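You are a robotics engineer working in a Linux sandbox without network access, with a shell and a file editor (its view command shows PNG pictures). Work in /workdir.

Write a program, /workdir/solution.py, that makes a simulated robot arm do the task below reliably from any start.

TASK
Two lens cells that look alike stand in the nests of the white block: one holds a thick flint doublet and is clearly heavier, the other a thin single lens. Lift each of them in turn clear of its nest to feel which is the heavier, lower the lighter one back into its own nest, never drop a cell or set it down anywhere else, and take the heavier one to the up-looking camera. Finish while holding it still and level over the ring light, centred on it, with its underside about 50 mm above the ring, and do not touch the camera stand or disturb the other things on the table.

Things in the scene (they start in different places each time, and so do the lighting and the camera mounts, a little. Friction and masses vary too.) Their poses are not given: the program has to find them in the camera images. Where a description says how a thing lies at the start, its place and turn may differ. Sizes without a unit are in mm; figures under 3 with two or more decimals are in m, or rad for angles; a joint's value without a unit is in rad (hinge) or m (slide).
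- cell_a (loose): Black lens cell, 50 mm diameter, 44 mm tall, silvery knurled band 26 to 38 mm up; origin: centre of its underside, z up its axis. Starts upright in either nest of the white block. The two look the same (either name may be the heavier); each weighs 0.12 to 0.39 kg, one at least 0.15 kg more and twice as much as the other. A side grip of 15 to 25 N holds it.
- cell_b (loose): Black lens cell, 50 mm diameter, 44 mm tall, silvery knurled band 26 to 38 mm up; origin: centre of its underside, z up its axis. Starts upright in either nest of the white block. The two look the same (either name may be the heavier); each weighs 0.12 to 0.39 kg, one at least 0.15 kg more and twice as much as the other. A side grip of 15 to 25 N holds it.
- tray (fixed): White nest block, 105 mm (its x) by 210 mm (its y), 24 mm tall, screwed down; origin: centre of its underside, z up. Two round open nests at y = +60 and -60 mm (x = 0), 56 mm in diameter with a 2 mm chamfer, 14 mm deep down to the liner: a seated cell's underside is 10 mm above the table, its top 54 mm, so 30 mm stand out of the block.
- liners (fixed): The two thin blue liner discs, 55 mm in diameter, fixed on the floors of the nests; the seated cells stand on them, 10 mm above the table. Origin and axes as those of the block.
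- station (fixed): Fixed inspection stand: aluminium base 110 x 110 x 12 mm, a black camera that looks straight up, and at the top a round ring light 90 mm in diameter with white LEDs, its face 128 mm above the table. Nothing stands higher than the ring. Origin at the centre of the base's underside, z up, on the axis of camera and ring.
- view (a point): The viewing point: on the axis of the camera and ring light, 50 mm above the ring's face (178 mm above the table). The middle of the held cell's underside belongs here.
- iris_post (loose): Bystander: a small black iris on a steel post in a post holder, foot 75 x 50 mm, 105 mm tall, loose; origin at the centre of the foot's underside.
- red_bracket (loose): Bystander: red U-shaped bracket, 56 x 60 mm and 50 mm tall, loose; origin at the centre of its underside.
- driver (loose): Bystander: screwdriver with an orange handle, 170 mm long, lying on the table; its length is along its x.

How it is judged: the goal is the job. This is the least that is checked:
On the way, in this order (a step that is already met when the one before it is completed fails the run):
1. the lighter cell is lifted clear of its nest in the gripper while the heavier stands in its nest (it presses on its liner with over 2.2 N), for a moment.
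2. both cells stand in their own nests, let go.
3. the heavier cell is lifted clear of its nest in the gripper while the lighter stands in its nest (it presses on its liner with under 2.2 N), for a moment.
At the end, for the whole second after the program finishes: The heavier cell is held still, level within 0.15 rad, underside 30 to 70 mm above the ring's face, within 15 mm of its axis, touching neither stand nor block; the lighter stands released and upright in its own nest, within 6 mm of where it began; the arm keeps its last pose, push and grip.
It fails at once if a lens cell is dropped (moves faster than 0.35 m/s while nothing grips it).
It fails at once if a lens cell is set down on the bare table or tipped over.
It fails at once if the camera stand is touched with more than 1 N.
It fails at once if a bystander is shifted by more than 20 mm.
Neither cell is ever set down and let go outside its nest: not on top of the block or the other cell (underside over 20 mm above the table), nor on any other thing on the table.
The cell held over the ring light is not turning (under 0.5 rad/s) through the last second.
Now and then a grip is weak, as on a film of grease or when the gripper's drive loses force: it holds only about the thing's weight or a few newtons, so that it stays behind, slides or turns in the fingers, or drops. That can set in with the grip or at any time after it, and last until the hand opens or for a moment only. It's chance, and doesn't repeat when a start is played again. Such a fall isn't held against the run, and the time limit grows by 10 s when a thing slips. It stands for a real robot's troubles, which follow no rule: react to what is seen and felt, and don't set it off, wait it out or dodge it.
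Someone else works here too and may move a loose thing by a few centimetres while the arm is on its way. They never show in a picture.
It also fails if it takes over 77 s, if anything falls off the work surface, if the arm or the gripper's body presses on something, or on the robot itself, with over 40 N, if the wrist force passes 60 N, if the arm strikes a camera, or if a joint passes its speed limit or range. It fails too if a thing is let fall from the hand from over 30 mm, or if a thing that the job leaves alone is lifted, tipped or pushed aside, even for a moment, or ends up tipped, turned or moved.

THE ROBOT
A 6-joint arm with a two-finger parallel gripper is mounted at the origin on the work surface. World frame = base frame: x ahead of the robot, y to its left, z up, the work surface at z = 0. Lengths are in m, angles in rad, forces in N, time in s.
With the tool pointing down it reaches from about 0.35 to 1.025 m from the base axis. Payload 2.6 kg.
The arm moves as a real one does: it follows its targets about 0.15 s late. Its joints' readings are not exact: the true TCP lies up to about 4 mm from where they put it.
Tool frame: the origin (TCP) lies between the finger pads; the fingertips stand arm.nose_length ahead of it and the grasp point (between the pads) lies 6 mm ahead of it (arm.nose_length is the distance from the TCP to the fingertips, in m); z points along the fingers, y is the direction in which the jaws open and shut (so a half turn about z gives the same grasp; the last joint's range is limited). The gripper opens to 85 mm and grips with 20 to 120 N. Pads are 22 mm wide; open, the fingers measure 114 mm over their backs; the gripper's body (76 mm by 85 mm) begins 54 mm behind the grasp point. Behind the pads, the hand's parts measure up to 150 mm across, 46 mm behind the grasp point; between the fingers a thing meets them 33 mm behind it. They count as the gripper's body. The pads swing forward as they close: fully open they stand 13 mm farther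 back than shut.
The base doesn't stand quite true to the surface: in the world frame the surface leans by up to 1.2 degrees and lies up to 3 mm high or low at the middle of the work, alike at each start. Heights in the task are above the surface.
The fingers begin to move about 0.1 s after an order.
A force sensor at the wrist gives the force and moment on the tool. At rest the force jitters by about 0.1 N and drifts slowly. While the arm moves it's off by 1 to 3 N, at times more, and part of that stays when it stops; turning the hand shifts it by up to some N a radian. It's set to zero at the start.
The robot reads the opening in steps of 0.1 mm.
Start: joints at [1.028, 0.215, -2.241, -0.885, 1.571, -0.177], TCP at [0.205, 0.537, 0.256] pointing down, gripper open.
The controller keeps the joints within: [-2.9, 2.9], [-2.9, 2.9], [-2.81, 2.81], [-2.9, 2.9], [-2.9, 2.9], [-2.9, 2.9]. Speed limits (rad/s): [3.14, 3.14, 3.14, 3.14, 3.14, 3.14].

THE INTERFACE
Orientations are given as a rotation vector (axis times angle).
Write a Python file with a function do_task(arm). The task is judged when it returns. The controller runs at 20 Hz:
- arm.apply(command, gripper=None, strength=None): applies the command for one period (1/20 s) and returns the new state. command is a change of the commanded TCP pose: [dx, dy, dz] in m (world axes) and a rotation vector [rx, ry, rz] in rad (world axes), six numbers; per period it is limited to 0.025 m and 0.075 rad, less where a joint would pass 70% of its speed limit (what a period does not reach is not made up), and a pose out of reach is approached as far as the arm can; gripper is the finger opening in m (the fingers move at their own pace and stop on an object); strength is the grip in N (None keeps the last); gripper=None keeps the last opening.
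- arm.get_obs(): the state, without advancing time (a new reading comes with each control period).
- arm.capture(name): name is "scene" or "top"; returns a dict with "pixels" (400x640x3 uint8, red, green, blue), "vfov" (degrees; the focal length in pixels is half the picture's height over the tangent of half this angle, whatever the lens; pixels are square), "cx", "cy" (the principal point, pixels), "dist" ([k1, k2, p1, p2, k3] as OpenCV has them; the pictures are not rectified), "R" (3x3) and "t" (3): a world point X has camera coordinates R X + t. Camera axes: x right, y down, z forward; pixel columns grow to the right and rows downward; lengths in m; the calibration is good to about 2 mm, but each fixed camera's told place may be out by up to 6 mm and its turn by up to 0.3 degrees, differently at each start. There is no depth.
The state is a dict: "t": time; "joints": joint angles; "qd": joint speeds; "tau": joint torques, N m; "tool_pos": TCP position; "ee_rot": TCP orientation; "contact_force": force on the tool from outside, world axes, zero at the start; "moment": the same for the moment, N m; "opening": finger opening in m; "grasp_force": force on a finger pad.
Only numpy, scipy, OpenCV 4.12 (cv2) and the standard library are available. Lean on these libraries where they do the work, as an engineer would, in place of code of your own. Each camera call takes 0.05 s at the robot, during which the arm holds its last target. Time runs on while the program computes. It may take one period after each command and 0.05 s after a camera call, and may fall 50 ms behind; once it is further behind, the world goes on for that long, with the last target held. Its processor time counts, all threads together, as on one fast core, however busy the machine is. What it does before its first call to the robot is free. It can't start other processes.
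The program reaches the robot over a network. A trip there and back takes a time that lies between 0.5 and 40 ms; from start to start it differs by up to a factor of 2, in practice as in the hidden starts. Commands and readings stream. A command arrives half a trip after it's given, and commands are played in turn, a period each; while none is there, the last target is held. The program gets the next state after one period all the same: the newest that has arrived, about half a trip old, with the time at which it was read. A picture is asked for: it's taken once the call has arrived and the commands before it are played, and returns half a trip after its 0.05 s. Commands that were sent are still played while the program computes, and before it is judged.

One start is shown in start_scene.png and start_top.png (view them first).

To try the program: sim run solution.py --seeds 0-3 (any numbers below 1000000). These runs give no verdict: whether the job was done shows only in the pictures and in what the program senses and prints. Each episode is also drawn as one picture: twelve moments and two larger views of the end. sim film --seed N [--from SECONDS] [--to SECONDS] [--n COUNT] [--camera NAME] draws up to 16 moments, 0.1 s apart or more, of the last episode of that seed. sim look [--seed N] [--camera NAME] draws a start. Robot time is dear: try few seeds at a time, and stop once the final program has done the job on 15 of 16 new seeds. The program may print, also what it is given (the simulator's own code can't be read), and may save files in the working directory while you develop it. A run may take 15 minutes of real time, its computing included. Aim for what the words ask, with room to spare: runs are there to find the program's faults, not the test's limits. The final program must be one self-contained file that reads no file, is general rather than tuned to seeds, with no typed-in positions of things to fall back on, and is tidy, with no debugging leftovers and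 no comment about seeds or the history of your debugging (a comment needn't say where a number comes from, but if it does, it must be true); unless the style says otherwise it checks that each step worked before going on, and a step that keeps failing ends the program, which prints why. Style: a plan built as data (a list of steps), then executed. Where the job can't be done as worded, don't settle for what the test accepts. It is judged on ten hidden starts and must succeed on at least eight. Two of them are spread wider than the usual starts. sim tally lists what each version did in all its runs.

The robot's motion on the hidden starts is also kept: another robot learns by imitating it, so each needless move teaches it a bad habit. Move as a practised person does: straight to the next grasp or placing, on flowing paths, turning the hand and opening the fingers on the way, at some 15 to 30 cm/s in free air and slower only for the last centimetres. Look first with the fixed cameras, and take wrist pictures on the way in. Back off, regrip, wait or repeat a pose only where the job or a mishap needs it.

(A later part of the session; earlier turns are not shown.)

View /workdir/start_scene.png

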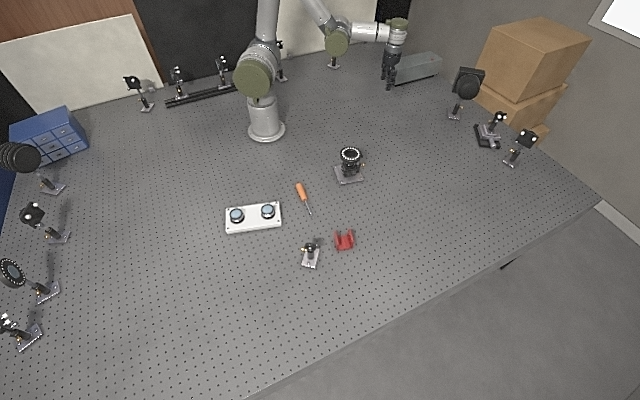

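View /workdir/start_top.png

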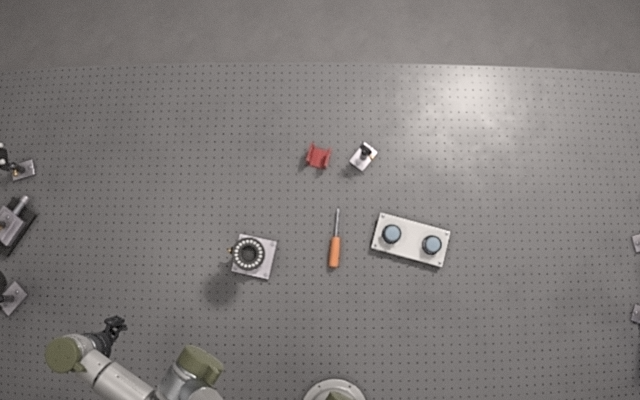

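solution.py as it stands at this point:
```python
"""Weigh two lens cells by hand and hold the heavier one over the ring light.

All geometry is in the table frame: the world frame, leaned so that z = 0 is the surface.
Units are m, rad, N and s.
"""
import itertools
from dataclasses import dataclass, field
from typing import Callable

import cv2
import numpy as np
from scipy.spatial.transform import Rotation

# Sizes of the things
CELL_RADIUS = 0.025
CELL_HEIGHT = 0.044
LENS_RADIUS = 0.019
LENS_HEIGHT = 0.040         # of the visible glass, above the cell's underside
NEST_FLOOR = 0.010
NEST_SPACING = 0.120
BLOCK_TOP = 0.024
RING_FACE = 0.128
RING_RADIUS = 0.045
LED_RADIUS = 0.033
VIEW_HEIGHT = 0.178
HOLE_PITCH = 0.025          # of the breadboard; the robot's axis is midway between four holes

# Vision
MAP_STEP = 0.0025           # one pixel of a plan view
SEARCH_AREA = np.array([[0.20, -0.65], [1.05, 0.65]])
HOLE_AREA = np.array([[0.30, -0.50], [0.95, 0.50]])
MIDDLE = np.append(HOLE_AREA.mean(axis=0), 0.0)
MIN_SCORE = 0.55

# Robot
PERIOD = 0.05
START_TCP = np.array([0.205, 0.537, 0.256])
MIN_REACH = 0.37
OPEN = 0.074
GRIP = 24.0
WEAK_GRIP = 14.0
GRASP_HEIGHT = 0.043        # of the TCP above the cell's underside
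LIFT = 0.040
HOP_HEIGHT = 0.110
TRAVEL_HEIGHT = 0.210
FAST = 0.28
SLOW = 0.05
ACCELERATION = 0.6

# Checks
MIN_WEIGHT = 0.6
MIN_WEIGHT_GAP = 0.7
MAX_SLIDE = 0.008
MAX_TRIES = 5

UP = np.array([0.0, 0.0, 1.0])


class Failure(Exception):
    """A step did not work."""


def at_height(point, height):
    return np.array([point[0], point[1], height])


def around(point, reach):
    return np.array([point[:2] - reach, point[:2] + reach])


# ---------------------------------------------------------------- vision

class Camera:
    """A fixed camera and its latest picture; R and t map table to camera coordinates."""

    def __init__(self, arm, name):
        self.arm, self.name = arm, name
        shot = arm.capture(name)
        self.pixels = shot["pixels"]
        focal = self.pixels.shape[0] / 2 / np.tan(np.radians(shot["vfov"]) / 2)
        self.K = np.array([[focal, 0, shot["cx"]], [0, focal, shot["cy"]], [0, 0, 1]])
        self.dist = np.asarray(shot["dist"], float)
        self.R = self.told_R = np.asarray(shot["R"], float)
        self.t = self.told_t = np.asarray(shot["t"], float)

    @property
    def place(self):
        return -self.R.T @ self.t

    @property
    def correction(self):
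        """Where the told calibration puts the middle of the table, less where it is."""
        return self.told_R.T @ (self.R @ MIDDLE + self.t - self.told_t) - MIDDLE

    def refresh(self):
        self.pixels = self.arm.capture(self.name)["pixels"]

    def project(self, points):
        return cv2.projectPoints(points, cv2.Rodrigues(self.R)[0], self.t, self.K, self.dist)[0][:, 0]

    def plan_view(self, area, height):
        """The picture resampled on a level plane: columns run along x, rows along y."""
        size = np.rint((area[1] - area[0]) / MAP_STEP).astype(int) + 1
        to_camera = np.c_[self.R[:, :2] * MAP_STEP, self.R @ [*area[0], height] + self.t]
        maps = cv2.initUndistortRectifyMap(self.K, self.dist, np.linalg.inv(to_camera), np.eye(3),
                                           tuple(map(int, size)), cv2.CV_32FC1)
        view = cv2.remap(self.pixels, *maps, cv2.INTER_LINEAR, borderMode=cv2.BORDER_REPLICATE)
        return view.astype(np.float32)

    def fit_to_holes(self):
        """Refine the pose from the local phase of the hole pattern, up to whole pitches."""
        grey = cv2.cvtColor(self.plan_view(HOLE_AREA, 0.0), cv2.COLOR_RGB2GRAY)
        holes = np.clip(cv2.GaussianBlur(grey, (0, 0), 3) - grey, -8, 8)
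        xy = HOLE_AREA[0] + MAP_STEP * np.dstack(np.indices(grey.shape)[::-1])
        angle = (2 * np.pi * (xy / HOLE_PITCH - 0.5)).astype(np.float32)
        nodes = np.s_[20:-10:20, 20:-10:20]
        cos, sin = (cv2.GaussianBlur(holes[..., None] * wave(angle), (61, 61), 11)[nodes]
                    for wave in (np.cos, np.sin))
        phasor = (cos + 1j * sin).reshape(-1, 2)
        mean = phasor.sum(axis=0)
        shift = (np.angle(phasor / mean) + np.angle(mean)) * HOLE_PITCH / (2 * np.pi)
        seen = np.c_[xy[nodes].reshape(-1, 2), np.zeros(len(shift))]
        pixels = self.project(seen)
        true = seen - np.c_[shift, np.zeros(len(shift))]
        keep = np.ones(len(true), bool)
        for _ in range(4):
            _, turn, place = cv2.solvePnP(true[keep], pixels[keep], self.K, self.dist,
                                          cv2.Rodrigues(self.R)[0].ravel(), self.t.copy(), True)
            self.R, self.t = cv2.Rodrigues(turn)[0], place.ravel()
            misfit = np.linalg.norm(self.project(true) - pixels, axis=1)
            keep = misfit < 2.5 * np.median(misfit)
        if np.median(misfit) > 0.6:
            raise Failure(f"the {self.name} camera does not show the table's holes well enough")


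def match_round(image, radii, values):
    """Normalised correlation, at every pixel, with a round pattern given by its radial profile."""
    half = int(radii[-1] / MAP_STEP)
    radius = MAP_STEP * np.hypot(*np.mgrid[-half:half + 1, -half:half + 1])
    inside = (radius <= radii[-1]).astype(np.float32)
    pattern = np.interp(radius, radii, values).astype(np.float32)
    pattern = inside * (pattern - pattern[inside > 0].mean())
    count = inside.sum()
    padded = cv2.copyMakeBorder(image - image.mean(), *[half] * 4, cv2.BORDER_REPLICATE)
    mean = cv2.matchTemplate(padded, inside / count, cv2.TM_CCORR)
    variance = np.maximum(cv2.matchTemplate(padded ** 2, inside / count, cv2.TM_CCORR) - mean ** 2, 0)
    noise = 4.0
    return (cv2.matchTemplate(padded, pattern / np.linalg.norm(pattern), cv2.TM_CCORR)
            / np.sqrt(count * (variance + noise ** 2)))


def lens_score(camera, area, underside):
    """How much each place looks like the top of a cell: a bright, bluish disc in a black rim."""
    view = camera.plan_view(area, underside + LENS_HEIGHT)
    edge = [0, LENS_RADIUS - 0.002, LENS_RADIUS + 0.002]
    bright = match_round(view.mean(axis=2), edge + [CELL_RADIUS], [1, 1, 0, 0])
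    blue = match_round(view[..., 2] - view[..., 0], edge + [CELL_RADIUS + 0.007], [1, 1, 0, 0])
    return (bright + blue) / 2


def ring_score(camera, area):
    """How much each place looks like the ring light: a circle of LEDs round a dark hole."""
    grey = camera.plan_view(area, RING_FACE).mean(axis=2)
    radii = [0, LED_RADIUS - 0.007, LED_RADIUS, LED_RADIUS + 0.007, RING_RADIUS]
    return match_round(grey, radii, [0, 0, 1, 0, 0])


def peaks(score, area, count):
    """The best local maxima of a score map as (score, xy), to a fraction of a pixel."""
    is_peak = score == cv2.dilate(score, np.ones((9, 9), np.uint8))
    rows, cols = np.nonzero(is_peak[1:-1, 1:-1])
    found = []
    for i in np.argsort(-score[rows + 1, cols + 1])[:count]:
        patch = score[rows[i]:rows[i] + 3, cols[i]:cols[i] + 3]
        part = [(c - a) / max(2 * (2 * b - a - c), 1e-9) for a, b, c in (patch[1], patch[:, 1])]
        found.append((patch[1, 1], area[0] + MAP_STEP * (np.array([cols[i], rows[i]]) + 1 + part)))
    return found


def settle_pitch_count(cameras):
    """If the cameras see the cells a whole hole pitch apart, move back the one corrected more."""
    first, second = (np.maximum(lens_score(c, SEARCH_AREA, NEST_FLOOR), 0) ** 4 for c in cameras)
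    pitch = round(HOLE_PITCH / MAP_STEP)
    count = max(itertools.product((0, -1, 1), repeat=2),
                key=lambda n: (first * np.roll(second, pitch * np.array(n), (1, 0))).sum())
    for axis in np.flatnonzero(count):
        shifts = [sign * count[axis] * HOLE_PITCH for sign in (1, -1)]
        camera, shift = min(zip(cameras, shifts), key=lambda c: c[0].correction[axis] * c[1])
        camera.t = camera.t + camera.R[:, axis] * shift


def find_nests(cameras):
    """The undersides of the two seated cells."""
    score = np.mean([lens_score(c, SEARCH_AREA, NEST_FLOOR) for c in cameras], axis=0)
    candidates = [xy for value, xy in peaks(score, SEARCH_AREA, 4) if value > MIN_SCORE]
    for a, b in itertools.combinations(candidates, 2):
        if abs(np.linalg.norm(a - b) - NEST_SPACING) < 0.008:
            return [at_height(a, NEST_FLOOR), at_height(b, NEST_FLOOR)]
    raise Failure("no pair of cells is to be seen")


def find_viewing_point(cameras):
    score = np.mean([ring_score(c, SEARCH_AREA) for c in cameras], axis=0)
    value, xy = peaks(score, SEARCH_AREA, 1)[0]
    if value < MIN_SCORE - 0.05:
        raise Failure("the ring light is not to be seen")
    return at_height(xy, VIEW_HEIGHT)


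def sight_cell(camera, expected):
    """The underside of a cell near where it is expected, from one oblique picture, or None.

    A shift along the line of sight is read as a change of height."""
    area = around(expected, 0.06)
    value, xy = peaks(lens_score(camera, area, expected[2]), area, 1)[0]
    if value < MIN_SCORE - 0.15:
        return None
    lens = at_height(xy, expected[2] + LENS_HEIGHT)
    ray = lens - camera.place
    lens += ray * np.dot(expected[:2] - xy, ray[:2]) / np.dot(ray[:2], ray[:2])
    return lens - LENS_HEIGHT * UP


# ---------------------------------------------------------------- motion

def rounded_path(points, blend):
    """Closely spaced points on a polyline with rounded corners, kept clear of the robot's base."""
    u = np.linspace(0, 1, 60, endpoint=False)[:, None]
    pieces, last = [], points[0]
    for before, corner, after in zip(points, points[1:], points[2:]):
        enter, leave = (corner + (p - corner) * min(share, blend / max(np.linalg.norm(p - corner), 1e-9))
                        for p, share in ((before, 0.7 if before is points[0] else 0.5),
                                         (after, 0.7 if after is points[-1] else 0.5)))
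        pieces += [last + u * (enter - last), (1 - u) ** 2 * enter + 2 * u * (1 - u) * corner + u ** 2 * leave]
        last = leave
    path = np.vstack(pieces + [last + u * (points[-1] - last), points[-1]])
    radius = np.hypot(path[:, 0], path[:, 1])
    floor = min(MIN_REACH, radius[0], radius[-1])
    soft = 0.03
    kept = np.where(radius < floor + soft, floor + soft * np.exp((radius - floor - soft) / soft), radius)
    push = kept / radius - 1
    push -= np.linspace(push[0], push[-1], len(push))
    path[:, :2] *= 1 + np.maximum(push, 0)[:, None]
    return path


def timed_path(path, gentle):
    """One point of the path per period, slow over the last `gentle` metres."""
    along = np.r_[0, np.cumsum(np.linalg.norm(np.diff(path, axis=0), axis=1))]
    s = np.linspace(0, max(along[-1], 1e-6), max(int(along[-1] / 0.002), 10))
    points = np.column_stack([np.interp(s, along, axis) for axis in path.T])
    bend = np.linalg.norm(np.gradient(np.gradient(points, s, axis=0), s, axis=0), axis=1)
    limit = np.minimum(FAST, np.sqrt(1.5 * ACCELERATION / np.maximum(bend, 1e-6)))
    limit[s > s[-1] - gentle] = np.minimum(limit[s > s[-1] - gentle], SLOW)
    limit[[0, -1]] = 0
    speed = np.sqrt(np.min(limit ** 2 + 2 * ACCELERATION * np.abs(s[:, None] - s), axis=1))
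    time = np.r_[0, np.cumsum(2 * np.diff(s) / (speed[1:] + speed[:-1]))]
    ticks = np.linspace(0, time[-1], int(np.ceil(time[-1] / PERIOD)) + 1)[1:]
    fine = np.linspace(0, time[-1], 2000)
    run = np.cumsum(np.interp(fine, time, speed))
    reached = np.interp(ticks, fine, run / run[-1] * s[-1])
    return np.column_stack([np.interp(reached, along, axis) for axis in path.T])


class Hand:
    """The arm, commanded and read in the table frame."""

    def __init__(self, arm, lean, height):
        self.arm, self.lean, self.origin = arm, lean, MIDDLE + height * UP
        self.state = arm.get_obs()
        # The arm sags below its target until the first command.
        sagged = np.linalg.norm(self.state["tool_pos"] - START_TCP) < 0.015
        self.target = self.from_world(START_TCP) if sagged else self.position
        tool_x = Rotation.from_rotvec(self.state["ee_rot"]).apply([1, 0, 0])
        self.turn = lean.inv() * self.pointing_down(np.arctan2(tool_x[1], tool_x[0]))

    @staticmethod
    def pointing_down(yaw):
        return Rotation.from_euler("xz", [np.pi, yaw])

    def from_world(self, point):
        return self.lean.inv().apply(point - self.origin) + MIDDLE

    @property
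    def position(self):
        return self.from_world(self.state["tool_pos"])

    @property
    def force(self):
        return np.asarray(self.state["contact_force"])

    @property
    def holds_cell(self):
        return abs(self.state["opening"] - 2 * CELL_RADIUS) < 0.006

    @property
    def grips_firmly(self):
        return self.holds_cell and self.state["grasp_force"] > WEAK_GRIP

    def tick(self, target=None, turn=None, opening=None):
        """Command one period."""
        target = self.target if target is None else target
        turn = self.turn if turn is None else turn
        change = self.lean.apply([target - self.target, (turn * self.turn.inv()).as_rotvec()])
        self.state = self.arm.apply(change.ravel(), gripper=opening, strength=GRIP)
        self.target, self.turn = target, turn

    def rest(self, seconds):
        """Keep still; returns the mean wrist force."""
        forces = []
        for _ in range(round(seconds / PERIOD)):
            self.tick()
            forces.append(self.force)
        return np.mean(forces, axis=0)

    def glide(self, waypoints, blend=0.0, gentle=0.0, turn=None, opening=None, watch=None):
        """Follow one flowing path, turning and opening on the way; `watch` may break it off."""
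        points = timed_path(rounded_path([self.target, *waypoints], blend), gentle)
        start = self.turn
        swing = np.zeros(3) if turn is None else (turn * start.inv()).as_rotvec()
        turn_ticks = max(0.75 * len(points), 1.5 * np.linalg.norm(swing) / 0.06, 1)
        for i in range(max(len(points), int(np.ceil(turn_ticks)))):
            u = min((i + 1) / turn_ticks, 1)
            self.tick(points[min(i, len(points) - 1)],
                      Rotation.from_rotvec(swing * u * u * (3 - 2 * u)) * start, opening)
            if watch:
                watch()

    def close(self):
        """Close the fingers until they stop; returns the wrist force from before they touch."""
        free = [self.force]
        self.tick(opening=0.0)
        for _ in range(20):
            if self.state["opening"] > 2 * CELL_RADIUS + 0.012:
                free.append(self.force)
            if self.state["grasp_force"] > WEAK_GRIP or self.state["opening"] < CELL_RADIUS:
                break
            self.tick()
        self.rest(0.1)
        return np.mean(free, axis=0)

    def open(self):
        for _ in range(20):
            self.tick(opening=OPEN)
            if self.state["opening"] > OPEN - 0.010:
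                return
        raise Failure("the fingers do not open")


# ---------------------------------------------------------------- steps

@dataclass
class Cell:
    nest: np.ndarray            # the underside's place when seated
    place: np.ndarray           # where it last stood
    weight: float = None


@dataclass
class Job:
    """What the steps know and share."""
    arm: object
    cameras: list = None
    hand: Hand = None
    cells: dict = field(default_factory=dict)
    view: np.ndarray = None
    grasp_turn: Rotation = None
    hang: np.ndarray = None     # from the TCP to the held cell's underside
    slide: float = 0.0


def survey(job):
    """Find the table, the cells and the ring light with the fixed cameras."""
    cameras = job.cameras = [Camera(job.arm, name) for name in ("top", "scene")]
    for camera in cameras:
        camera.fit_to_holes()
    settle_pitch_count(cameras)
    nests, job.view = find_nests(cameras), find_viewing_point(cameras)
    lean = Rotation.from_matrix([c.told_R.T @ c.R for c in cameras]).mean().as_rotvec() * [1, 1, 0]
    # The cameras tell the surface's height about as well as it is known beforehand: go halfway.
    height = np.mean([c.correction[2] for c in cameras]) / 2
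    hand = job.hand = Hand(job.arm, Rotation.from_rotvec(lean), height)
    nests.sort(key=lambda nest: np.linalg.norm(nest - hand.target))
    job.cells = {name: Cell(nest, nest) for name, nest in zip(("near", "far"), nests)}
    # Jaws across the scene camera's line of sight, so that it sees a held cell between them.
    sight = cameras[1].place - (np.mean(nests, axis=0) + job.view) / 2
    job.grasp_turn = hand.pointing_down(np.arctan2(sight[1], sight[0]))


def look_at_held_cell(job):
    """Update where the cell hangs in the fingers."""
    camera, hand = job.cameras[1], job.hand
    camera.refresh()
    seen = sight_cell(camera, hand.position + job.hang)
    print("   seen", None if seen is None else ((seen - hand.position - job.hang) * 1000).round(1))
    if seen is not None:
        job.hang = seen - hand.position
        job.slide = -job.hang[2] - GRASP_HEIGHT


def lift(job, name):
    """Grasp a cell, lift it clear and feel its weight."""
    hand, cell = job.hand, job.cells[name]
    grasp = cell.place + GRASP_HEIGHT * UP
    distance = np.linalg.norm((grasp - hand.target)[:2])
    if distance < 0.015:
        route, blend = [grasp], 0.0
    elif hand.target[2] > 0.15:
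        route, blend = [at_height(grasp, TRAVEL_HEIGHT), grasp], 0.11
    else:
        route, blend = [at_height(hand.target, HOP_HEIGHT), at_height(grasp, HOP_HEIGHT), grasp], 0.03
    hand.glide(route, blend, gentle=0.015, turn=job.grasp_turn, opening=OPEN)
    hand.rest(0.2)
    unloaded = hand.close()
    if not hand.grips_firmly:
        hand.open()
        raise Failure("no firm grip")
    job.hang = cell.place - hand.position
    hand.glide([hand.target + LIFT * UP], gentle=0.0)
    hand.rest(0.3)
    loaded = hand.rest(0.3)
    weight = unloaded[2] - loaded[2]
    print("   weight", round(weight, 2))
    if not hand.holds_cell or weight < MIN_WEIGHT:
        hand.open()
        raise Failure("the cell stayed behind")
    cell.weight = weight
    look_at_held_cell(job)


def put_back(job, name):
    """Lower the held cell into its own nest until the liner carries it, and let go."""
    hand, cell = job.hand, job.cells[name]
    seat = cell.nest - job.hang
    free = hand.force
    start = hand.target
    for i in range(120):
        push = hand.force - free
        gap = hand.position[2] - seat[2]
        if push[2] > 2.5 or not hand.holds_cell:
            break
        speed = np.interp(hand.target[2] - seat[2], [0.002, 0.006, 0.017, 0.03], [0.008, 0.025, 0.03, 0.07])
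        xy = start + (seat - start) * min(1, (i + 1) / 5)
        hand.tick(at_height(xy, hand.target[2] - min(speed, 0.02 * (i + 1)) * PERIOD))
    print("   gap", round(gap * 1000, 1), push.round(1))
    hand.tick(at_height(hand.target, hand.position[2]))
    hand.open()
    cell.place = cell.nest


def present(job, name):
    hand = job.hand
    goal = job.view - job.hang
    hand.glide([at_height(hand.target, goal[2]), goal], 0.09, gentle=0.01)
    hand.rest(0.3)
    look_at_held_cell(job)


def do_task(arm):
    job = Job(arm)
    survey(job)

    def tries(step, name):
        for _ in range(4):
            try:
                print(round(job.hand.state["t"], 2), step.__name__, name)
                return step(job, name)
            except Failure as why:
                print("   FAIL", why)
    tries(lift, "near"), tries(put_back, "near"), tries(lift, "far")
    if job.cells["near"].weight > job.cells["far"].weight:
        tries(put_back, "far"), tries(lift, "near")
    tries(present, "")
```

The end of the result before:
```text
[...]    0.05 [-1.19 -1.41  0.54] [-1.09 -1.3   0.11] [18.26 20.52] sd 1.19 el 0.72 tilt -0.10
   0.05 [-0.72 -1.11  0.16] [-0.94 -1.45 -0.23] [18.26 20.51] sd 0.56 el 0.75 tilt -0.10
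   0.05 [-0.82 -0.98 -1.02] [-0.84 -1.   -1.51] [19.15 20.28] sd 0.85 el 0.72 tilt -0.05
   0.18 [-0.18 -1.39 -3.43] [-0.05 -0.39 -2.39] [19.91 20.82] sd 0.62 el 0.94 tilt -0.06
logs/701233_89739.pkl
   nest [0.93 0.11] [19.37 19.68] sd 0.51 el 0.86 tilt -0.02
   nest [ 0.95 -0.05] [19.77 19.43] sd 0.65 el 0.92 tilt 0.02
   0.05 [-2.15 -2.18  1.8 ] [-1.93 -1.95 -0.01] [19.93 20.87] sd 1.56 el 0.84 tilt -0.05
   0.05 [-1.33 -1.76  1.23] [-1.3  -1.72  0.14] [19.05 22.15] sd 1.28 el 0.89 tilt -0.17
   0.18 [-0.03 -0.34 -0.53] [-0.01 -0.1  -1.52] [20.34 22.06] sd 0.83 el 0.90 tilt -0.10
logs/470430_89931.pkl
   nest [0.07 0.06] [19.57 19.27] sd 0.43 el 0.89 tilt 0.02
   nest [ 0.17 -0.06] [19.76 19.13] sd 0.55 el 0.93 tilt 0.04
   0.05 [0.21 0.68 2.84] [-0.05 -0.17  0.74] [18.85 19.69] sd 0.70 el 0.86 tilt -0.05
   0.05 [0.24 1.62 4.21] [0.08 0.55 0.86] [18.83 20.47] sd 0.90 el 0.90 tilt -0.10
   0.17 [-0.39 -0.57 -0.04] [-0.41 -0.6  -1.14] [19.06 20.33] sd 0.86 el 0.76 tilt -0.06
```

```bash
cd /workdir; python - <<'E'
s=open('solution.py').read()
def sub(a,b,new):
    global s
    i=s.index(a); j=s.index(b,i) if b else len(s)
    s=s[:i]+new+s[j:]
s=s.replace("from scipy.spatial","from scipy.ndimage import gaussian_filter1d\nfrom scipy.optimize import least_squares\nfrom scipy.spatial")
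s=s.replace("CELL_HEIGHT = 0.044\n","")
s=s.replace("BLOCK_TOP = 0.024\n","BLOCK_TOP = 0.024\nBLOCK_SIZE = np.array([0.105, 0.210])\n")
s=s.replace("MIN_SCORE = 0.55\n","MIN_SCORE = 0.55            # of a match found by searching\nMIN_SCORE_EXPECTED = 0.40   # of a match where the thing is expected\n")
sub("# Robot\n","UP = ",'''# Robot
PERIOD = 0.05
START_TCP = np.array([0.205, 0.537, 0.256])
MIN_REACH = 0.37
OPEN = 0.074
GRIP = 24.0
GRASP_HEIGHT = 0.043        # of the TCP above the cell's underside
LIFT = 0.040                # for weighing
HOP_HEIGHT = 0.110          # of the TCP, from nest to nest
TRAVEL_HEIGHT = 0.222       # of the TCP, over the stand and the bystanders
FAST = 0.28
SLOW = 0.06
ACCELERATION = 0.6

# Checks
WEAK_GRIP = 14.0
BUMP_FORCE = 10.0
MIN_WEIGHT = 0.3
MIN_WEIGHT_GAP = 0.7
MAX_SLIDE = 0.006           # a cell that slid farther in the fingers may hang askew
SEAT_TOLERANCE = 0.008
VIEW_TOLERANCE = 0.005
STAND_CLEARANCE = 0.10      # from the stand's axis, for a grasp beside it
MAX_TRIES = 6

''')
s=s.replace('''class Failure(Exception):
    """A step did not work."""
''','''class Failure(Exception):
    """A step did not work and may be tried again."""


class Fatal(Exception):
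    """The job cannot go on."""
''')
s=s.replace('''def around(point''','''def span(a, b):
    """The level distance between two points."""
    return np.linalg.norm(a[:2] - b[:2])


def around(point''')
sub("def settle_pitch_count","# ---------------------------------------------------------------- motion",'''def fuse(scores):
    """One score map from both cameras'; a thing hidden or glared out in one of them still counts."""
    return (np.mean(scores, axis=0) + np.max(scores, axis=0)) / 2


def settle_pitch_count(cameras):
    """If the cameras see the cells a whole hole pitch apart, move back the one corrected more."""
    first, second = (lens_score(camera, SEARCH_AREA, NEST_FLOOR) for camera in cameras)
    pitch = round(HOLE_PITCH / MAP_STEP)
    agreement = {count: np.minimum(first, np.roll(second, pitch * np.array(count), (1, 0))).max()
                 for count in itertools.product((-1, 0, 1), repeat=2)}
    count = max(agreement, key=agreement.get)
    if agreement[count] < MIN_SCORE:
        return
    for axis in np.flatnonzero(count):
        shifts = [sign * count[axis] * HOLE_PITCH for sign in (1, -1)]
        camera, shift = min(zip(cameras, shifts), key=lambda c: c[0].correction[axis] * c[1])
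        camera.t = camera.t + camera.R[:, axis] * shift


def find_nests(cameras):
    """The undersides of the two seated cells."""
    score = fuse([lens_score(camera, SEARCH_AREA, NEST_FLOOR) for camera in cameras])
    candidates = [xy for value, xy in peaks(score, SEARCH_AREA, 4) if value > MIN_SCORE]
    for a, b in itertools.combinations(candidates, 2):
        if abs(span(a, b) - NEST_SPACING) < 0.008:
            return [at_height(a, NEST_FLOOR), at_height(b, NEST_FLOOR)]
    raise Failure("no pair of cells is to be seen")


def find_viewing_point(cameras):
    score = fuse([ring_score(camera, SEARCH_AREA) for camera in cameras])
    value, xy = peaks(score, SEARCH_AREA, 1)[0]
    if value < MIN_SCORE:
        raise Failure("the ring light is not to be seen")
    return at_height(xy, VIEW_HEIGHT)


def centre_on_edge(camera, lens):
    """Refine a lens's centre by a circle through its edge, which shadows do not shift."""
    angles = np.linspace(0, 2 * np.pi, 48, endpoint=False)
    spokes = np.c_[np.cos(angles), np.sin(angles), np.zeros_like(angles)]
    radii = LENS_RADIUS + np.linspace(-0.006, 0.006, 25)
    image = np.log(camera.pixels[..., 2].astype(np.float32) + 10)
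    for _ in range(2):
        pixels = camera.project((lens + spokes[:, None] * radii[:, None]).reshape(-1, 3))
        profiles = cv2.remap(image, pixels.astype(np.float32).reshape(len(spokes), -1, 2), None,
                             cv2.INTER_CUBIC)
        fall = -gaussian_filter1d(profiles, 2, axis=1, order=1, mode="nearest")
        weight = np.maximum(fall - fall.max(axis=1, keepdims=True) / 2, 0) + 1e-9
        edge = weight @ radii / weight.sum(axis=1)
        fit = least_squares(lambda p: (spokes[:, :2] @ p[:2] + p[2] - edge) * 1000, [0, 0, LENS_RADIUS],
                            loss="soft_l1", f_scale=0.5, x_scale=0.001, max_nfev=15)
        lens = lens + at_height(fit.x, 0.0)
    return lens


def sight_cell(camera, expected):
    """The underside of a cell near where it is expected, from one oblique picture, or None.

    A shift along the line of sight is read as a change of height."""
    area = around(expected, 0.06)
    for value, xy in peaks(lens_score(camera, area, expected[2]), area, 3):
        if value > MIN_SCORE_EXPECTED and span(xy, expected) < 0.028:
            lens = centre_on_edge(camera, at_height(xy, expected[2] + LENS_HEIGHT))
            ray = lens - camera.place
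            along = np.dot((expected - lens)[:2], ray[:2]) / np.dot(ray[:2], ray[:2])
            return lens + along * ray - LENS_HEIGHT * UP
    return None


def clearest_swing(camera, place, yaw):
    """How far to turn the hand from `yaw` for the least clutter under its open fingers."""
    area = around(place, 0.09)
    view = cv2.GaussianBlur(camera.plan_view(area, BLOCK_TOP), (0, 0), 2)
    clutter = np.square(np.gradient(view, axis=(0, 1))).sum(axis=(0, 3))
    offsets = area[0] + MAP_STEP * np.dstack(np.indices(clutter.shape)[::-1]) - place[:2]

    def cost(swing):
        cos, sin = np.cos(yaw + swing), np.sin(yaw + swing)
        under = (np.abs(offsets @ [cos, sin]) < 0.025) & (np.abs(offsets @ [-sin, cos]) < 0.08)
        return clutter[under].mean() + abs(swing)

    return min(np.radians(np.arange(-75, 76, 15)), key=cost)


''')
sub("def rounded_path","def timed_path",'''def rounded_path(points, blend):
    """Closely spaced points on a polyline with rounded corners, kept clear of the robot's base."""
    def towards(corner, other):
        share = 0.7 if other is points[0] or other is points[-1] else 0.5
        return corner + (other - corner) * min(share, blend / np.linalg.norm(other - corner))

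    u = np.linspace(0, 1, 60, endpoint=False)[:, None]
    pieces, last = [], points[0]
    for before, corner, after in zip(points, points[1:], points[2:]):
        enter, leave = towards(corner, before), towards(corner, after)
        pieces += [last + u * (enter - last),
                   (1 - u) ** 2 * enter + 2 * u * (1 - u) * corner + u ** 2 * leave]
        last = leave
    path = np.vstack(pieces + [last + u * (points[-1] - last), points[-1]])
    radius = np.hypot(path[:, 0], path[:, 1])
    push = 0.02 * np.logaddexp(0, (MIN_REACH - radius) / 0.02)
    push -= np.linspace(push[0], push[-1], len(push))
    path[:, :2] *= (1 + np.maximum(push, 0) / radius)[:, None]
    return path


''')
s=s.replace("# The arm sags below its target until the first command.\n        sagged","# The first reading lies some millimetres off the commanded start pose.\n        at_start").replace("if sagged else","if at_start else")
s=s.replace('''        tool_x = Rotation''','''        self.stride = np.zeros(3)
        tool_x = Rotation''')
s=s.replace('''        return abs(self.state["opening"] - 2 * CELL_RADIUS) < 0.006
''','''        misfit = abs(self.state["opening"] - 2 * CELL_RADIUS)
        return misfit < 0.004 or (misfit < CELL_RADIUS and self.state["grasp_force"] > WEAK_GRIP)
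''')
s=s.replace('''        self.target, self.turn = target, turn
''','''        self.stride, self.target, self.turn = target - self.target, target, turn
''')
sub("    def glide(","# ---------------------------------------------------------------- steps",'''    def brake(self):
        stride = self.stride
        for share in (0.7, 0.4, 0.15):
            self.tick(self.target + share * stride)

    def glide(self, waypoints, blend=0.0, gentle=0.0, turn=None, opening=None, watch=None):
        """Follow one flowing path, turning and opening on the way; `watch` may break it off."""
        points = timed_path(rounded_path([self.target, *waypoints], blend), gentle)
        start = self.turn
        swing = np.zeros(3) if turn is None else (turn * start.inv()).as_rotvec()
        turn_ticks = max(0.7 * len(points), np.linalg.norm(swing) / 0.04)
        if turn_ticks > 0.7 * len(points):
            slowed = np.linspace(0, len(points) - 1, int(np.ceil(turn_ticks / 0.7)))
            points = np.column_stack([np.interp(slowed, range(len(points)), axis) for axis in points.T])
        for i, point in enumerate(points):
            u = min((i + 1) / turn_ticks, 1)
            self.tick(point, Rotation.from_rotvec(swing * u * u * (3 - 2 * u)) * start, opening)
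            if watch:
                watch()

    def travel(self, goal, hop=False, **how):
        """Up, over and down to a goal in one arc: a low hop, or high enough to clear everything."""
        height, blend = (HOP_HEIGHT, 0.03) if hop else (TRAVEL_HEIGHT, 0.10)
        corners = [at_height(end, height) for end in (self.target, goal) if end[2] < height - 0.012]
        self.glide([goal] if span(self.target, goal) < 0.010 else [*corners, goal], blend, **how)

    def bump_watch(self):
        """A watch that backs off when the hand meets something on its way down."""
        pushes = []

        def watch():
            pushes.append(self.force[2])
            if pushes[-1] - min(pushes[-8:]) > BUMP_FORCE:
                self.tick(self.target + np.clip(self.position - self.target, -0.02, 0.02))
                self.glide([self.target + LIFT * UP])
                raise Failure("the hand met something on its way down")
        return watch

    def grip_watch(self):
        """A watch that stops when the cell is lost or the grip stays weak."""
        start, weak = self.position, 0

        def watch():
            nonlocal weak
            weak = 0 if self.grips_firmly else weak + 1
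            patience = 1 if np.linalg.norm(self.position - start) < LIFT else 10
            if weak > patience or not self.holds_cell:
                self.brake()
                raise Failure("the grip went weak" if self.holds_cell else "the cell left the fingers")
        return watch

    def close(self):
        """Close the fingers until they stop; returns the wrist force from before they touch."""
        free = [self.force]
        for _ in range(20):
            self.tick(opening=0.0)
            if self.state["opening"] > 2 * CELL_RADIUS + 0.012:
                free.append(self.force)
            if self.state["grasp_force"] > WEAK_GRIP or self.state["opening"] < CELL_RADIUS:
                break
        self.rest(0.1)
        return np.mean(free, axis=0)

    def open(self):
        for _ in range(30):
            self.tick(opening=OPEN)
            if self.state["opening"] > OPEN - 0.012:
                return
        raise Fatal("the fingers do not open")

    def lower(self, seat):
        """Go down to `seat`, ever slower, until the held cell touches; returns the height left."""
        start, free = self.target, self.force[2]
        for i in itertools.count(1):
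            left = self.position[2] - seat[2]
            touches = self.force[2] - free > (3.0 if left < 0.003 else 5.0)
            if touches or not self.holds_cell or self.target[2] < seat[2] - 0.005:
                self.tick(at_height(self.target, self.position[2]))
                return left
            speed = np.interp(self.target[2] - seat[2], [0.002, 0.006, 0.017, 0.030],
                              [0.010, 0.025, 0.030, 0.070])
            over = start + (seat - start) * min(i / 5, 1)
            self.tick(at_height(over, self.target[2] - min(speed, 0.02 * i) * PERIOD))


''')
sub("@dataclass\nclass Cell",None,'''@dataclass(eq=False)
class Cell:
    nest: np.ndarray            # its underside when seated
    place: np.ndarray           # its underside where it last stood
    weights: list = field(default_factory=list)

    @property
    def seated(self):
        return self.place is self.nest


@dataclass
class Job:
    """What the steps know and share."""
    arm: object
    top: Camera = None
    scene: Camera = None
    first_top: Camera = None    # keeps the picture from before the arm came in
    hand: Hand = None
    cells: dict = field(default_factory=dict)
    view: np.ndarray = None
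    yaw: float = 0.0            # of the hand while it holds a cell
    held: Cell = None
    hang: np.ndarray = None     # from the TCP to the held cell's underside
    unloaded: np.ndarray = None

    @property
    def slide(self):
        """How far the held cell has slid down in the fingers."""
        return -self.hang[2] - GRASP_HEIGHT

    def support(self, xy):
        """The height of what a cell outside the nests would stand on at this place."""
        near, far = (self.cells[name].nest[:2] for name in ("near", "far"))
        along = (far - near) / span(far, near)
        on_block = np.array([[along[1], -along[0]], along]) @ (xy - (near + far) / 2)
        if np.all(np.abs(on_block) < BLOCK_SIZE / 2):
            return BLOCK_TOP
        return RING_FACE if span(xy, self.view) < RING_RADIUS else 0.0


def look_at_held_cell(job):
    """Update where the cell hangs in the fingers; returns whether it was seen."""
    job.scene.refresh()
    seen = sight_cell(job.scene, job.hand.position + job.hang)
    if seen is not None:
        job.hang = seen - job.hand.position
    return seen is not None


def seen_seated(job, cell):
    """Whether the scene camera shows the cell down in its nest; None if it shows no cell there."""
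    job.scene.refresh()
    seen = sight_cell(job.scene, cell.nest)
    return None if seen is None else bool(np.linalg.norm(seen - cell.nest) < SEAT_TOLERANCE)


def find_stray(job, cell, near):
    """Where a cell that left the fingers stands, or None if neither camera shows it upright."""
    if seen_seated(job, cell):
        return cell.nest
    job.top.refresh()
    other = next(c for c in job.cells.values() if c is not cell)
    area = around(near, 0.22)
    found = []
    for height in (0.0, BLOCK_TOP, RING_FACE):
        score = fuse([lens_score(camera, area, height) for camera in (job.top, job.scene)])
        found += [(value, at_height(xy, height)) for value, xy in peaks(score, area, 4)
                  if value > MIN_SCORE and job.support(xy) == height and span(xy, other.place) > 0.04]
    return max(found, key=lambda match: match[0])[1] if found else None


def survey(job):
    """Find the table, the cells and the ring light with the fixed cameras."""
    cameras = job.top, job.scene = Camera(job.arm, "top"), Camera(job.arm, "scene")
    for camera in cameras:
        camera.fit_to_holes()
    settle_pitch_count(cameras)
    job.first_top = copy.copy(job.top)
    nests, job.view = find_nests(cameras), find_viewing_point(cameras)
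    lean = Rotation.from_matrix([c.told_R.T @ c.R for c in cameras]).mean().as_rotvec() * [1, 1, 0]
    # The cameras tell the surface's height about as well as it is known beforehand: go halfway.
    height = np.mean([camera.correction[2] for camera in cameras]) / 2
    job.hand = Hand(job.arm, Rotation.from_rotvec(lean), height)
    nests.sort(key=lambda nest: span(nest, job.hand.target))
    job.cells = {name: Cell(nest, nest) for name, nest in zip(("near", "far"), nests)}
    # Jaws across the scene camera's line of sight, so that it sees a held cell between them.
    sight = job.scene.place - (np.mean(nests, axis=0) + job.view) / 2
    job.yaw = np.arctan2(sight[1], sight[0])


def grasp(job, cell):
    """Bring the open hand down round a cell and grip it."""
    hand, yaw = job.hand, job.yaw
    if not cell.seated:
        if cell.place[2] < RING_FACE and span(cell.place, job.view) < STAND_CLEARANCE:
            raise Fatal("the cell stands too near the camera stand to be grasped")
        yaw += clearest_swing(job.first_top, cell.place, yaw)
    goal = cell.place + GRASP_HEIGHT * UP
    hop = cell.seated and hand.target[2] < HOP_HEIGHT and span(hand.target, goal) < 1.1 * NEST_SPACING
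    job.held = cell
    hand.travel(goal, hop, gentle=0.02, turn=hand.pointing_down(yaw), opening=OPEN,
                watch=hand.bump_watch())
    hand.rest(0.2)
    if np.linalg.norm(hand.position - goal) > 0.005:
        hand.target = hand.position
        raise Failure("the hand did not arrive at the cell")
    job.unloaded = hand.close()
    job.hang = cell.place - hand.position
    if not hand.grips_firmly:
        raise Failure("the grip is not firm")


def weigh(job, cell):
    """Lift the held cell clear and feel its weight at rest."""
    hand = job.hand
    hand.glide([hand.target + LIFT * UP], turn=hand.pointing_down(job.yaw), watch=hand.grip_watch())
    hand.rest(0.3)
    weight = job.unloaded[2] - hand.rest(0.3)[2]
    if not hand.grips_firmly or weight < MIN_WEIGHT:
        raise Failure("the hand does not carry the cell")
    look_at_held_cell(job)
    if job.slide > LIFT - BLOCK_TOP:
        raise Failure("the cell slid too far to be clear of its nest")
    cell.weights.append(weight)


def compare(job):
    """Decide which cell is the heavier."""
    lighter, heavier = sorted((job.cells["near"], job.cells["far"]), key=lambda c: np.mean(c.weights))
    light, heavy = np.mean(lighter.weights), np.mean(heavier.weights)
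    print(f"The cells weigh {light:.2f} N and {heavy:.2f} N.")
    if (heavy - light) * np.sqrt(min(len(lighter.weights), len(heavier.weights))) < MIN_WEIGHT_GAP:
        raise Failure("the cells feel too much alike")
    job.cells.update(lighter=lighter, heavier=heavier)


def put_back(job, cell):
    """Lower the held cell into its own nest until the liner carries it, and let go."""
    hand = job.hand
    seat = cell.nest - job.hang
    if span(hand.target, seat) > 0.015 or hand.target[2] > seat[2] + LIFT + 0.01:
        hand.travel(seat + LIFT * UP, turn=hand.pointing_down(job.yaw))
        hand.rest(0.2)
        look_at_held_cell(job)
        seat = cell.nest - job.hang
    # A cell that hangs askew lands on the rim: then try beside it, first across the pads.
    for aside in ((0, 0), (4, 0), (-4, 0), (0, 4), (0, -4), (8, 0), (-8, 0)):
        left = hand.lower(seat + hand.turn.apply([*aside, 0]) / 1000)
        if left < SEAT_TOLERANCE or not hand.holds_cell:
            break
        hand.glide([hand.target + 0.006 * UP])
        hand.rest(0.2)
    else:
        raise Fatal("the cell does not go into its nest")
    felt = hand.holds_cell
    hand.open()
    seen = seen_seated(job, cell)
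    if not (felt if seen is None else seen):
        raise Failure("the cell is not seated in its nest")
    cell.place, job.held = cell.nest, None


def present(job, cell):
    """Carry the held cell to the viewing point and check how it hangs there."""
    hand = job.hand

    def check_hold():
        if job.held is not cell or not hand.grips_firmly:
            raise Failure("the grip is not firm")
        if job.slide > MAX_SLIDE:
            raise Failure(f"the cell slid {job.slide * 1000:.0f} mm in the fingers")

    for _ in range(3):
        check_hold()
        hand.travel(job.view - job.hang, gentle=0.01, turn=hand.pointing_down(job.yaw),
                    watch=hand.grip_watch())
        hand.rest(0.3)
        if not look_at_held_cell(job):
            print("The held cell does not show in the picture; going by the grip alone.")
        check_hold()
        if np.abs(hand.position + job.hang - job.view).max() < VIEW_TOLERANCE:
            return
    raise Failure("the cell does not settle at the viewing point")


def recover(job):
    """After a failed step, end up with an open hand and the cell's place known."""
    hand, cell = job.hand, job.held
    if cell is None:
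        return
    if hand.holds_cell:
        hand.rest(0.15)
        look_at_held_cell(job)
    if hand.holds_cell and np.linalg.norm(hand.position + job.hang - cell.place) > 0.004:
        try:
            return put_back(job, cell)
        except Failure as why:
            print(f"While putting the cell back, {why}.")
    hand.open()
    lost_at = hand.position
    place = find_stray(job, cell, lost_at)
    if place is None:
        # The arm may hide it: step aside, to the other end of the job.
        aside = max((cell.nest, job.view), key=lambda end: span(end, lost_at))
        hand.travel(at_height(aside, TRAVEL_HEIGHT))
        hand.rest(0.2)
        place = find_stray(job, cell, lost_at)
    if place is None:
        raise Fatal("the cell that left the fingers is not to be seen standing upright")
    cell.place, job.held = place, None


# ---------------------------------------------------------------- plan

@dataclass(frozen=True)
class Step:
    name: str
    action: Callable
    cell: str = None            # the cell it acts on
    when: Callable = None       # skipped unless this holds
    redo_from: str = None       # where to go on after a failure, if not with this step


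PLAN = [
    Step("survey", survey),
    Step("grasp near cell", grasp, "near"),
    Step("weigh near cell", weigh, "near", redo_from="grasp near cell"),
    Step("put back near cell", put_back, "near", redo_from="grasp near cell"),
    Step("grasp far cell", grasp, "far"),
    Step("weigh far cell", weigh, "far", redo_from="grasp far cell"),
    Step("compare", compare, redo_from="grasp near cell"),
    Step("put back lighter cell", put_back, "lighter", redo_from="grasp far cell",
         when=lambda job: job.held is job.cells["lighter"]),
    Step("grasp heavier cell", grasp, "heavier", when=lambda job: job.held is None),
    Step("present heavier cell", present, "heavier", redo_from="grasp heavier cell"),
]


def execute(plan, job):
    names = [step.name for step in plan]
    failures = dict.fromkeys(names, 0)
    index = 0
    while index < len(plan):
        step = plan[index]
        index += 1
        if step.when and not step.when(job):
            continue
        try:
            step.action(job, *([job.cells[step.cell]] if step.cell else []))
        except Failure as why:
            print(f"Step '{step.name}' failed: {why}.")
            failures[step.name] += 1
            if failures[step.name] == MAX_TRIES:
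                raise Fatal(f"step '{step.name}' keeps failing: {why}") from why
            recover(job)
            index = names.index(step.redo_from or step.name)


def do_task(arm):
    try:
        execute(PLAN, Job(arm))
    except Fatal as why:
        print(f"Stopped: {why}.")
    else:
        print("Done: the heavier cell is held over the ring light.")
''')
s=s.replace("import itertools","import copy\nimport itertools")
open('solution.py','w').write(s)
w=open('wrap.txt').read()
w=w.replace("def do_task(arm):",'''_look=look_at_held_cell
def look_at_held_cell(job):
    r=_look(job); print('   %.1f seen %s slide %.1f'%(job.hand.state['t'],r,job.slide*1e3),'to view',((job.hand.position+job.hang-job.view)*1e3).round(1) if job.hand.position[2]>.2 else ''); return r
_low=Hand.lower
def _lower(s,seat):
    r=_low(s,seat); print('   %.1f left %.1f'%(s.state['t'],r*1e3)); return r
Hand.lower=_lower
_fs=find_stray
def find_stray(job,cell,near):
    r=_fs(job,cell,near); print('   %.1f stray'%job.hand.state['t'],r,r is cell.nest); return r
def do_task(arm):''').replace("a['grasp_force']>1:","a['grasp_force']>1 and 'open' not in b['tag']:")
open('wrap.txt','w').write(w)
E
cat > tp.py <<'E'
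import pickle,glob,numpy as np,solution as S,time
class A:
    def __init__(s,d): s.d=d
    def capture(s,n): return s.d[n]
    def get_obs(s): return s.d['obs']
rng=np.random.default_rng(0)
for f in sorted(glob.glob('data/*')):
    d=pickle.load(open(f,'rb')); j=S.Job(A(d)); t=time.process_time(); S.survey(j); t=time.process_time()-t
    ref=j.cells['near'].nest; out=[]
    for n in('top','scene'):
      for ax in (0,1):
        c=getattr(j,n); e=dict(d); e[n]=dict(d[n]); sh=np.zeros(3); sh[ax]=rng.choice([-1,1])*.015-c.correction[ax]
        e[n]['t']=d[n]['t']-d[n]['R']@sh
        k=S.Job(A(e)); S.survey(k); out.append(round(1e3*max(np.linalg.norm(k.cells['near'].nest-ref),np.linalg.norm(k.view-j.view)),1))
    print(f,round(t,2),ref.round(3),[float(o) for o in out])
E
python tp.py; cat solution.py wrap.txt > dev.py; sim run dev.py --seeds 16-21
```

```text
data/p000.pkl 0.3 [0.496 0.325 0.01 ] [0.1, 0.0, 0.0, 0.0]
data/p001.pkl 0.28 [ 0.446 -0.294  0.01 ] [0.0, 0.0, 0.2, 0.1]
data/p002.pkl 0.27 [ 0.466 -0.098  0.01 ] [0.1, 0.1, 0.0, 0.0]
data/p003.pkl 0.28 [0.571 0.173 0.01 ] [0.0, 0.1, 0.0, 0.0]
data/q263705.pkl 0.28 [0.559 0.299 0.01 ] [0.1, 0.0, 0.0, 0.0]
data/q300986.pkl 0.28 [ 0.679 -0.122  0.01 ] [0.0, 0.0, 0.1, 0.0]
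data/q311722.pkl 0.28 [0.551 0.378 0.01 ] [0.0, 0.0, 0.0, 0.0]
data/q404134.pkl 0.28 [ 0.635 -0.192  0.01 ] [0.1, 0.0, 0.0, 0.0]
data/q453594.pkl 0.28 [0.428 0.316 0.01 ] [0.0, 0.0, 0.1, 0.2]
data/q470430.pkl 0.28 [ 0.498 -0.055  0.01 ] [0.0, 0.0, 0.1, 0.0]
data/q525356.pkl 0.29 [0.386 0.366 0.01 ] [0.1, 0.1, 0.0, 0.1]
data/q701233.pkl 0.28 [0.622 0.269 0.01 ] [0.0, 0.0, 0.0, 0.0]
data/q868999.pkl 0.29 [ 0.591 -0.22   0.01 ] [0.0, 0.0, 0.0, 0.0]
data/q898586.pkl 0.21 [0.488 0.417 0.01 ] [0.0, 0.0, 0.1, 0.1]
data/q916759.pkl 0.24 [ 0.657 -0.289  0.01 ] [0.1, 0.0, 0.0, 0.0]
data/q989136.pkl 0.29 [ 0.521 -0.223  0.01 ] [0.1, 0.0, 0.0, 0.0]
seed 16: ran (14.65 s, 0.14 s of it while the program computed)
  peaks (forces smoothed over 0.04 s; joint_speed as a share of its limit): {'wrist_N': 5.63, 'joint_speed': 0.33}
  printed:
       5.1 seen True slide -0.2 to view 
       7.0 left -3.1
       10.8 seen True slide 1.1 to view 
    The cells weigh 1.55 N and 3.66 N.
       13.2 seen True slide 1.5 to view [-0.   2.7 -0.2]
    Done: the heavier cell is held over the ring light.
       gripchange 5.97 _lower/lower 25.1->20.7
       gripchange 6.03 _lower/lower 20.7->7.1
       log 573216_94056 end opening 0.048909
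seed 17: ran (19.59 s, 0.06 s of it while the program computed)
  peaks (forces smoothed over 0.04 s; joint_speed as a share of its limit): {'wrist_N': 6.34, 'joint_speed': 0.23}
  printed:
       6.1 seen True slide -0.5 to view 
       7.7 left 1.4
       11.4 seen True slide 0.5 to view 
    The cells weigh 1.89 N and 3.55 N.
       13.1 left 0.6
       18.2 seen True slide 2.6 to view [-0.  -1.  -1.3]
    Done: the heavier cell is held over the ring light.
       gripchange 4.85 grasp/close 1.2->25.3
       gripchange 15.61 grasp/close 1.1->25.2
       log 526962_94043 end opening 0.048909
seed 18: ran (14.4 s, 0.06 s of it while the program computed)
  peaks (forces smoothed over 0.04 s; joint_speed as a share of its limit): {'wrist_N': 6.15, 'joint_speed': 0.43}
  printed:
       5.0 seen True slide 1.0 to view 
       6.6 left -0.1
       10.4 seen True slide 0.9 to view 
    The cells weigh 1.63 N and 2.89 N.
       13.0 seen True slide 3.7 to view [-0.6  1.4 -2.8]
    Done: the heavier cell is held over the ring light.
       log 358791_93981 end opening 0.048909
seed 19: ran (19.05 s, 0.05 s of it while the program computed)
  peaks (forces smoothed over 0.04 s; joint_speed as a share of its limit): {'wrist_N': 18.89, 'joint_speed': 0.26}
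  printed:
       5.0 seen True slide 0.7 to view 
       6.7 left 0.3
       10.4 seen True slide 1.0 to view 
    The cells weigh 1.50 N and 3.37 N.
       11.6 left 6.0
       17.6 seen True slide 2.8 to view [ 0.   1.6 -1.5]
    Done: the heavier cell is held over the ring light.
       gripchange 10.59 _lower/lower 25.1->10.2
       gripchange 10.69 _lower/lower 8.6->29.3
       log 523243_94068 end opening 0.049028
seed 20: ran (14.3 s, 0.08 s of it while the program computed)
  peaks (forces smoothed over 0.04 s; joint_speed as a share of its limit): {'wrist_N': 7.87, 'joint_speed': 0.39}
  printed:
       5.0 seen True slide 0.5 to view 
       6.6 left 0.5
       10.4 seen True slide 0.5 to view 
    The cells weigh 1.58 N and 3.86 N.
       12.9 seen True slide 2.0 to view [-0.7  2.6 -1.5]
    Done: the heavier cell is held over the ring light.
       log 003581_94269 end opening 0.049028
seed 21: ran (19.34 s)
  peaks (forces smoothed over 0.04 s; joint_speed as a share of its limit): {'wrist_N': 9.8, 'joint_speed': 0.4}
  printed:
       5.6 seen True slide 0.9 to view 
       7.2 left 0.1
       11.0 seen True slide 0.8 to view 
    The cells weigh 1.26 N and 3.31 N.
       12.7 left 0.1
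       17.9 seen True slide 0.8 to view [-1.  -1.2  0.2]
    Done: the heavier cell is held over the ring light.
       log 822106_94452 end opening 0.049028
seed 16 drawn, picture: /workdir/pics/film_30_16.png
seed 17 drawn, picture: /workdir/pics/film_30_17.png
seed 18 drawn, picture: /workdir/pics/film_30_18.png
seed 19 drawn, picture: /workdir/pics/film_30_19.png
seed 20 drawn, picture: /workdir/pics/film_30_20.png
seed 21 drawn, picture: /workdir/pics/film_30_21.png
6 run
```

```bash
cd /workdir; python - <<'E'
s=open('solution.py').read()
def rep(a,b):
    global s
    assert a in s,a
    s=s.replace(a,b)
rep('''    def grip_watch(self):
        """A watch that stops when the cell is lost or the grip stays weak."""
''','''    def grip_watch(self, mind_weak=True):
        """A watch that stops when the cell is lost or the grip stays weak."""
''')
rep("if weak > patience or not self.holds_cell:","if (mind_weak and weak > patience) or not self.holds_cell:")
rep('''        hand.travel(seat + LIFT * UP, turn=hand.pointing_down(job.yaw))
        hand.rest(0.2)
        look_at_held_cell(job)
        seat = cell.nest - job.hang
''','''        hand.travel(seat + LIFT * UP, turn=hand.pointing_down(job.yaw),
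                    watch=hand.grip_watch(mind_weak=False))
        hand.rest(0.2)
        look_at_held_cell(job)
''')
rep('''    # A cell that hangs askew lands on the rim: then try beside it, first across the pads.
''','''    # An early touch means that the cell has slid, or that it landed on the rim: then try beside it.
''')
rep('''        left = hand.lower(seat + hand.turn.apply([*aside, 0]) / 1000)
        if left < SEAT_TOLERANCE or not hand.holds_cell:
            break
''','''        left = hand.lower(cell.nest - job.hang + hand.turn.apply([*aside, 0]) / 1000)
        if left < SEAT_TOLERANCE or not hand.holds_cell or seen_seated(job, cell):
            break
''')
open('solution.py','w').write(s)
E
cat > inj_drop.txt <<'E'

_gw=Hand.grip_watch; _done=[]
def _gw2(s,**k):
    w=_gw(s,**k); p0=s.position
    def watch():
        if not _done and span(s.position,p0)>DIST and s.position[2]>.15:
            _done.append(1); print('INJECT drop',s.position); s.tick(opening=.06)
            for _ in range(3): s.tick(s.target+0*s.stride)
            for _ in range(4): s.tick(opening=0.)
        w()
    return watch
Hand.grip_watch=_gw2
E
cat > inj_rim.txt <<'E'

_l3=look_at_held_cell; _n=[]
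def look_at_held_cell(job):
    r=_l3(job); _n.append(1)
    if len(_n)==1: job.hang=job.hang+job.hand.turn.apply([-.0065,0,0]); print('INJECT aim error')
    if job.hand.position[2]>.2 and 'x' not in _n: _n.append('x'); job.hang[2]-=.008; print('INJECT slide')
    return r
E
(cat solution.py wrap.txt; echo "DIST=.12"; cat inj_drop.txt) > d1.py; cat solution.py wrap.txt inj_rim.txt > d2.py; sim run d1.py --seeds 16-17; sim run d2.py --seeds 20
```

```text
seed 16: ran (40.65 s, 0.07 s of it while the program computed)
  peaks (forces smoothed over 0.04 s; joint_speed as a share of its limit): {'wrist_N': 5.62, 'joint_speed': 0.48}
  printed:
       5.0 seen True slide -0.2 to view 
       6.6 left 1.0
       10.4 seen True slide 1.1 to view 
    The cells weigh 1.51 N and 3.77 N.
    INJECT drop [0.43373408 0.08536531 0.22332803]
    Step 'present heavier cell' failed: the cell left the fingers.
       12.9 stray [0.26525998 0.05232969 0.        ] False
    Step 'grasp heavier cell' failed: the hand did not arrive at the cell.
       15.4 stray None False
       17.2 stray [0.26748113 0.05216748 0.        ] False
    Step 'grasp heavier cell' failed: the hand did not arrive at the cell.
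       19.9 stray None False
       21.9 stray [0.26783663 0.05208516 0.        ] False
    Step 'grasp heavier cell' failed: the hand did not arrive at the cell.
       24.6 stray None False
       26.7 stray [0.26788171 0.05216658 0.        ] False
    Step 'grasp heavier cell' failed: the hand did not arrive at the cell.
       29.4 stray None False
       31.7 stray [0.26782934 0.05225699 0.        ] False
    Step 'grasp heavier cell' failed: the hand did not arrive at the cell.
       34.4 stray None False
       36.6 stray [0.26775189 0.0523946  0.        ] False
    Step 'grasp heavier cell' failed: the hand did not arrive at the cell.
    Stopped: step 'grasp heavier cell' keeps failing: the hand did not arrive at the cell.
       gripchange 11.87 glide/watch 25.5->0.0
       log 573216_96049 end opening 0.074018
seed 17: ran (19.56 s, 0.1 s of it while the program computed)
  peaks (forces smoothed over 0.04 s; joint_speed as a share of its limit): {'wrist_N': 6.34, 'joint_speed': 0.23}
  printed:
       6.1 seen True slide -0.2 to view 
       7.7 left 1.1
       11.4 seen True slide -0.0 to view 
    The cells weigh 1.88 N and 3.64 N.
       13.0 left 1.1
    INJECT drop [ 0.54390595 -0.05528165  0.22193892]
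    Step 'present heavier cell' failed: the cell left the fingers.
       18.1 stray [0.50799268 0.05103853 0.        ] False
    Stopped: the cell stands too near the camera stand to be grasped.
       gripchange 4.89 grasp/close 1.2->25.3
       gripchange 15.50 grasp/close 1.2->25.2
       log 526962_95694 end opening 0.063308
seed 16 drawn, picture: /workdir/pics/film_32_16.png
seed 17 drawn, picture: /workdir/pics/film_32_17.png
2 run
seed 20: ran (22.97 s, 0.06 s of it while the program computed)
  peaks (forces smoothed over 0.04 s; joint_speed as a share of its limit): {'wrist_N': 40.9, 'joint_speed': 0.32}
  printed:
       5.0 seen True slide 0.3 to view 
    INJECT aim error
       5.9 left 14.5
    Step 'put back near cell' failed: the cell is not seated in its nest.
       6.4 stray None False
       9.2 stray [0.4909721 0.121595  0.024    ] False
       13.7 seen True slide -2.1 to view 
       14.4 seen True slide 1.5 to view 
       15.1 left 19.0
       16.1 left 19.1
       17.1 left 17.7
       18.1 left 15.3
       19.1 left 18.3
       20.0 left 20.4
       21.1 left 16.6
    Stopped: the cell does not go into its nest.
       log 003581_96518 end opening 0.049266000000000004
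seed 20 drawn, picture: /workdir/pics/film_33_20.png
1 run
```

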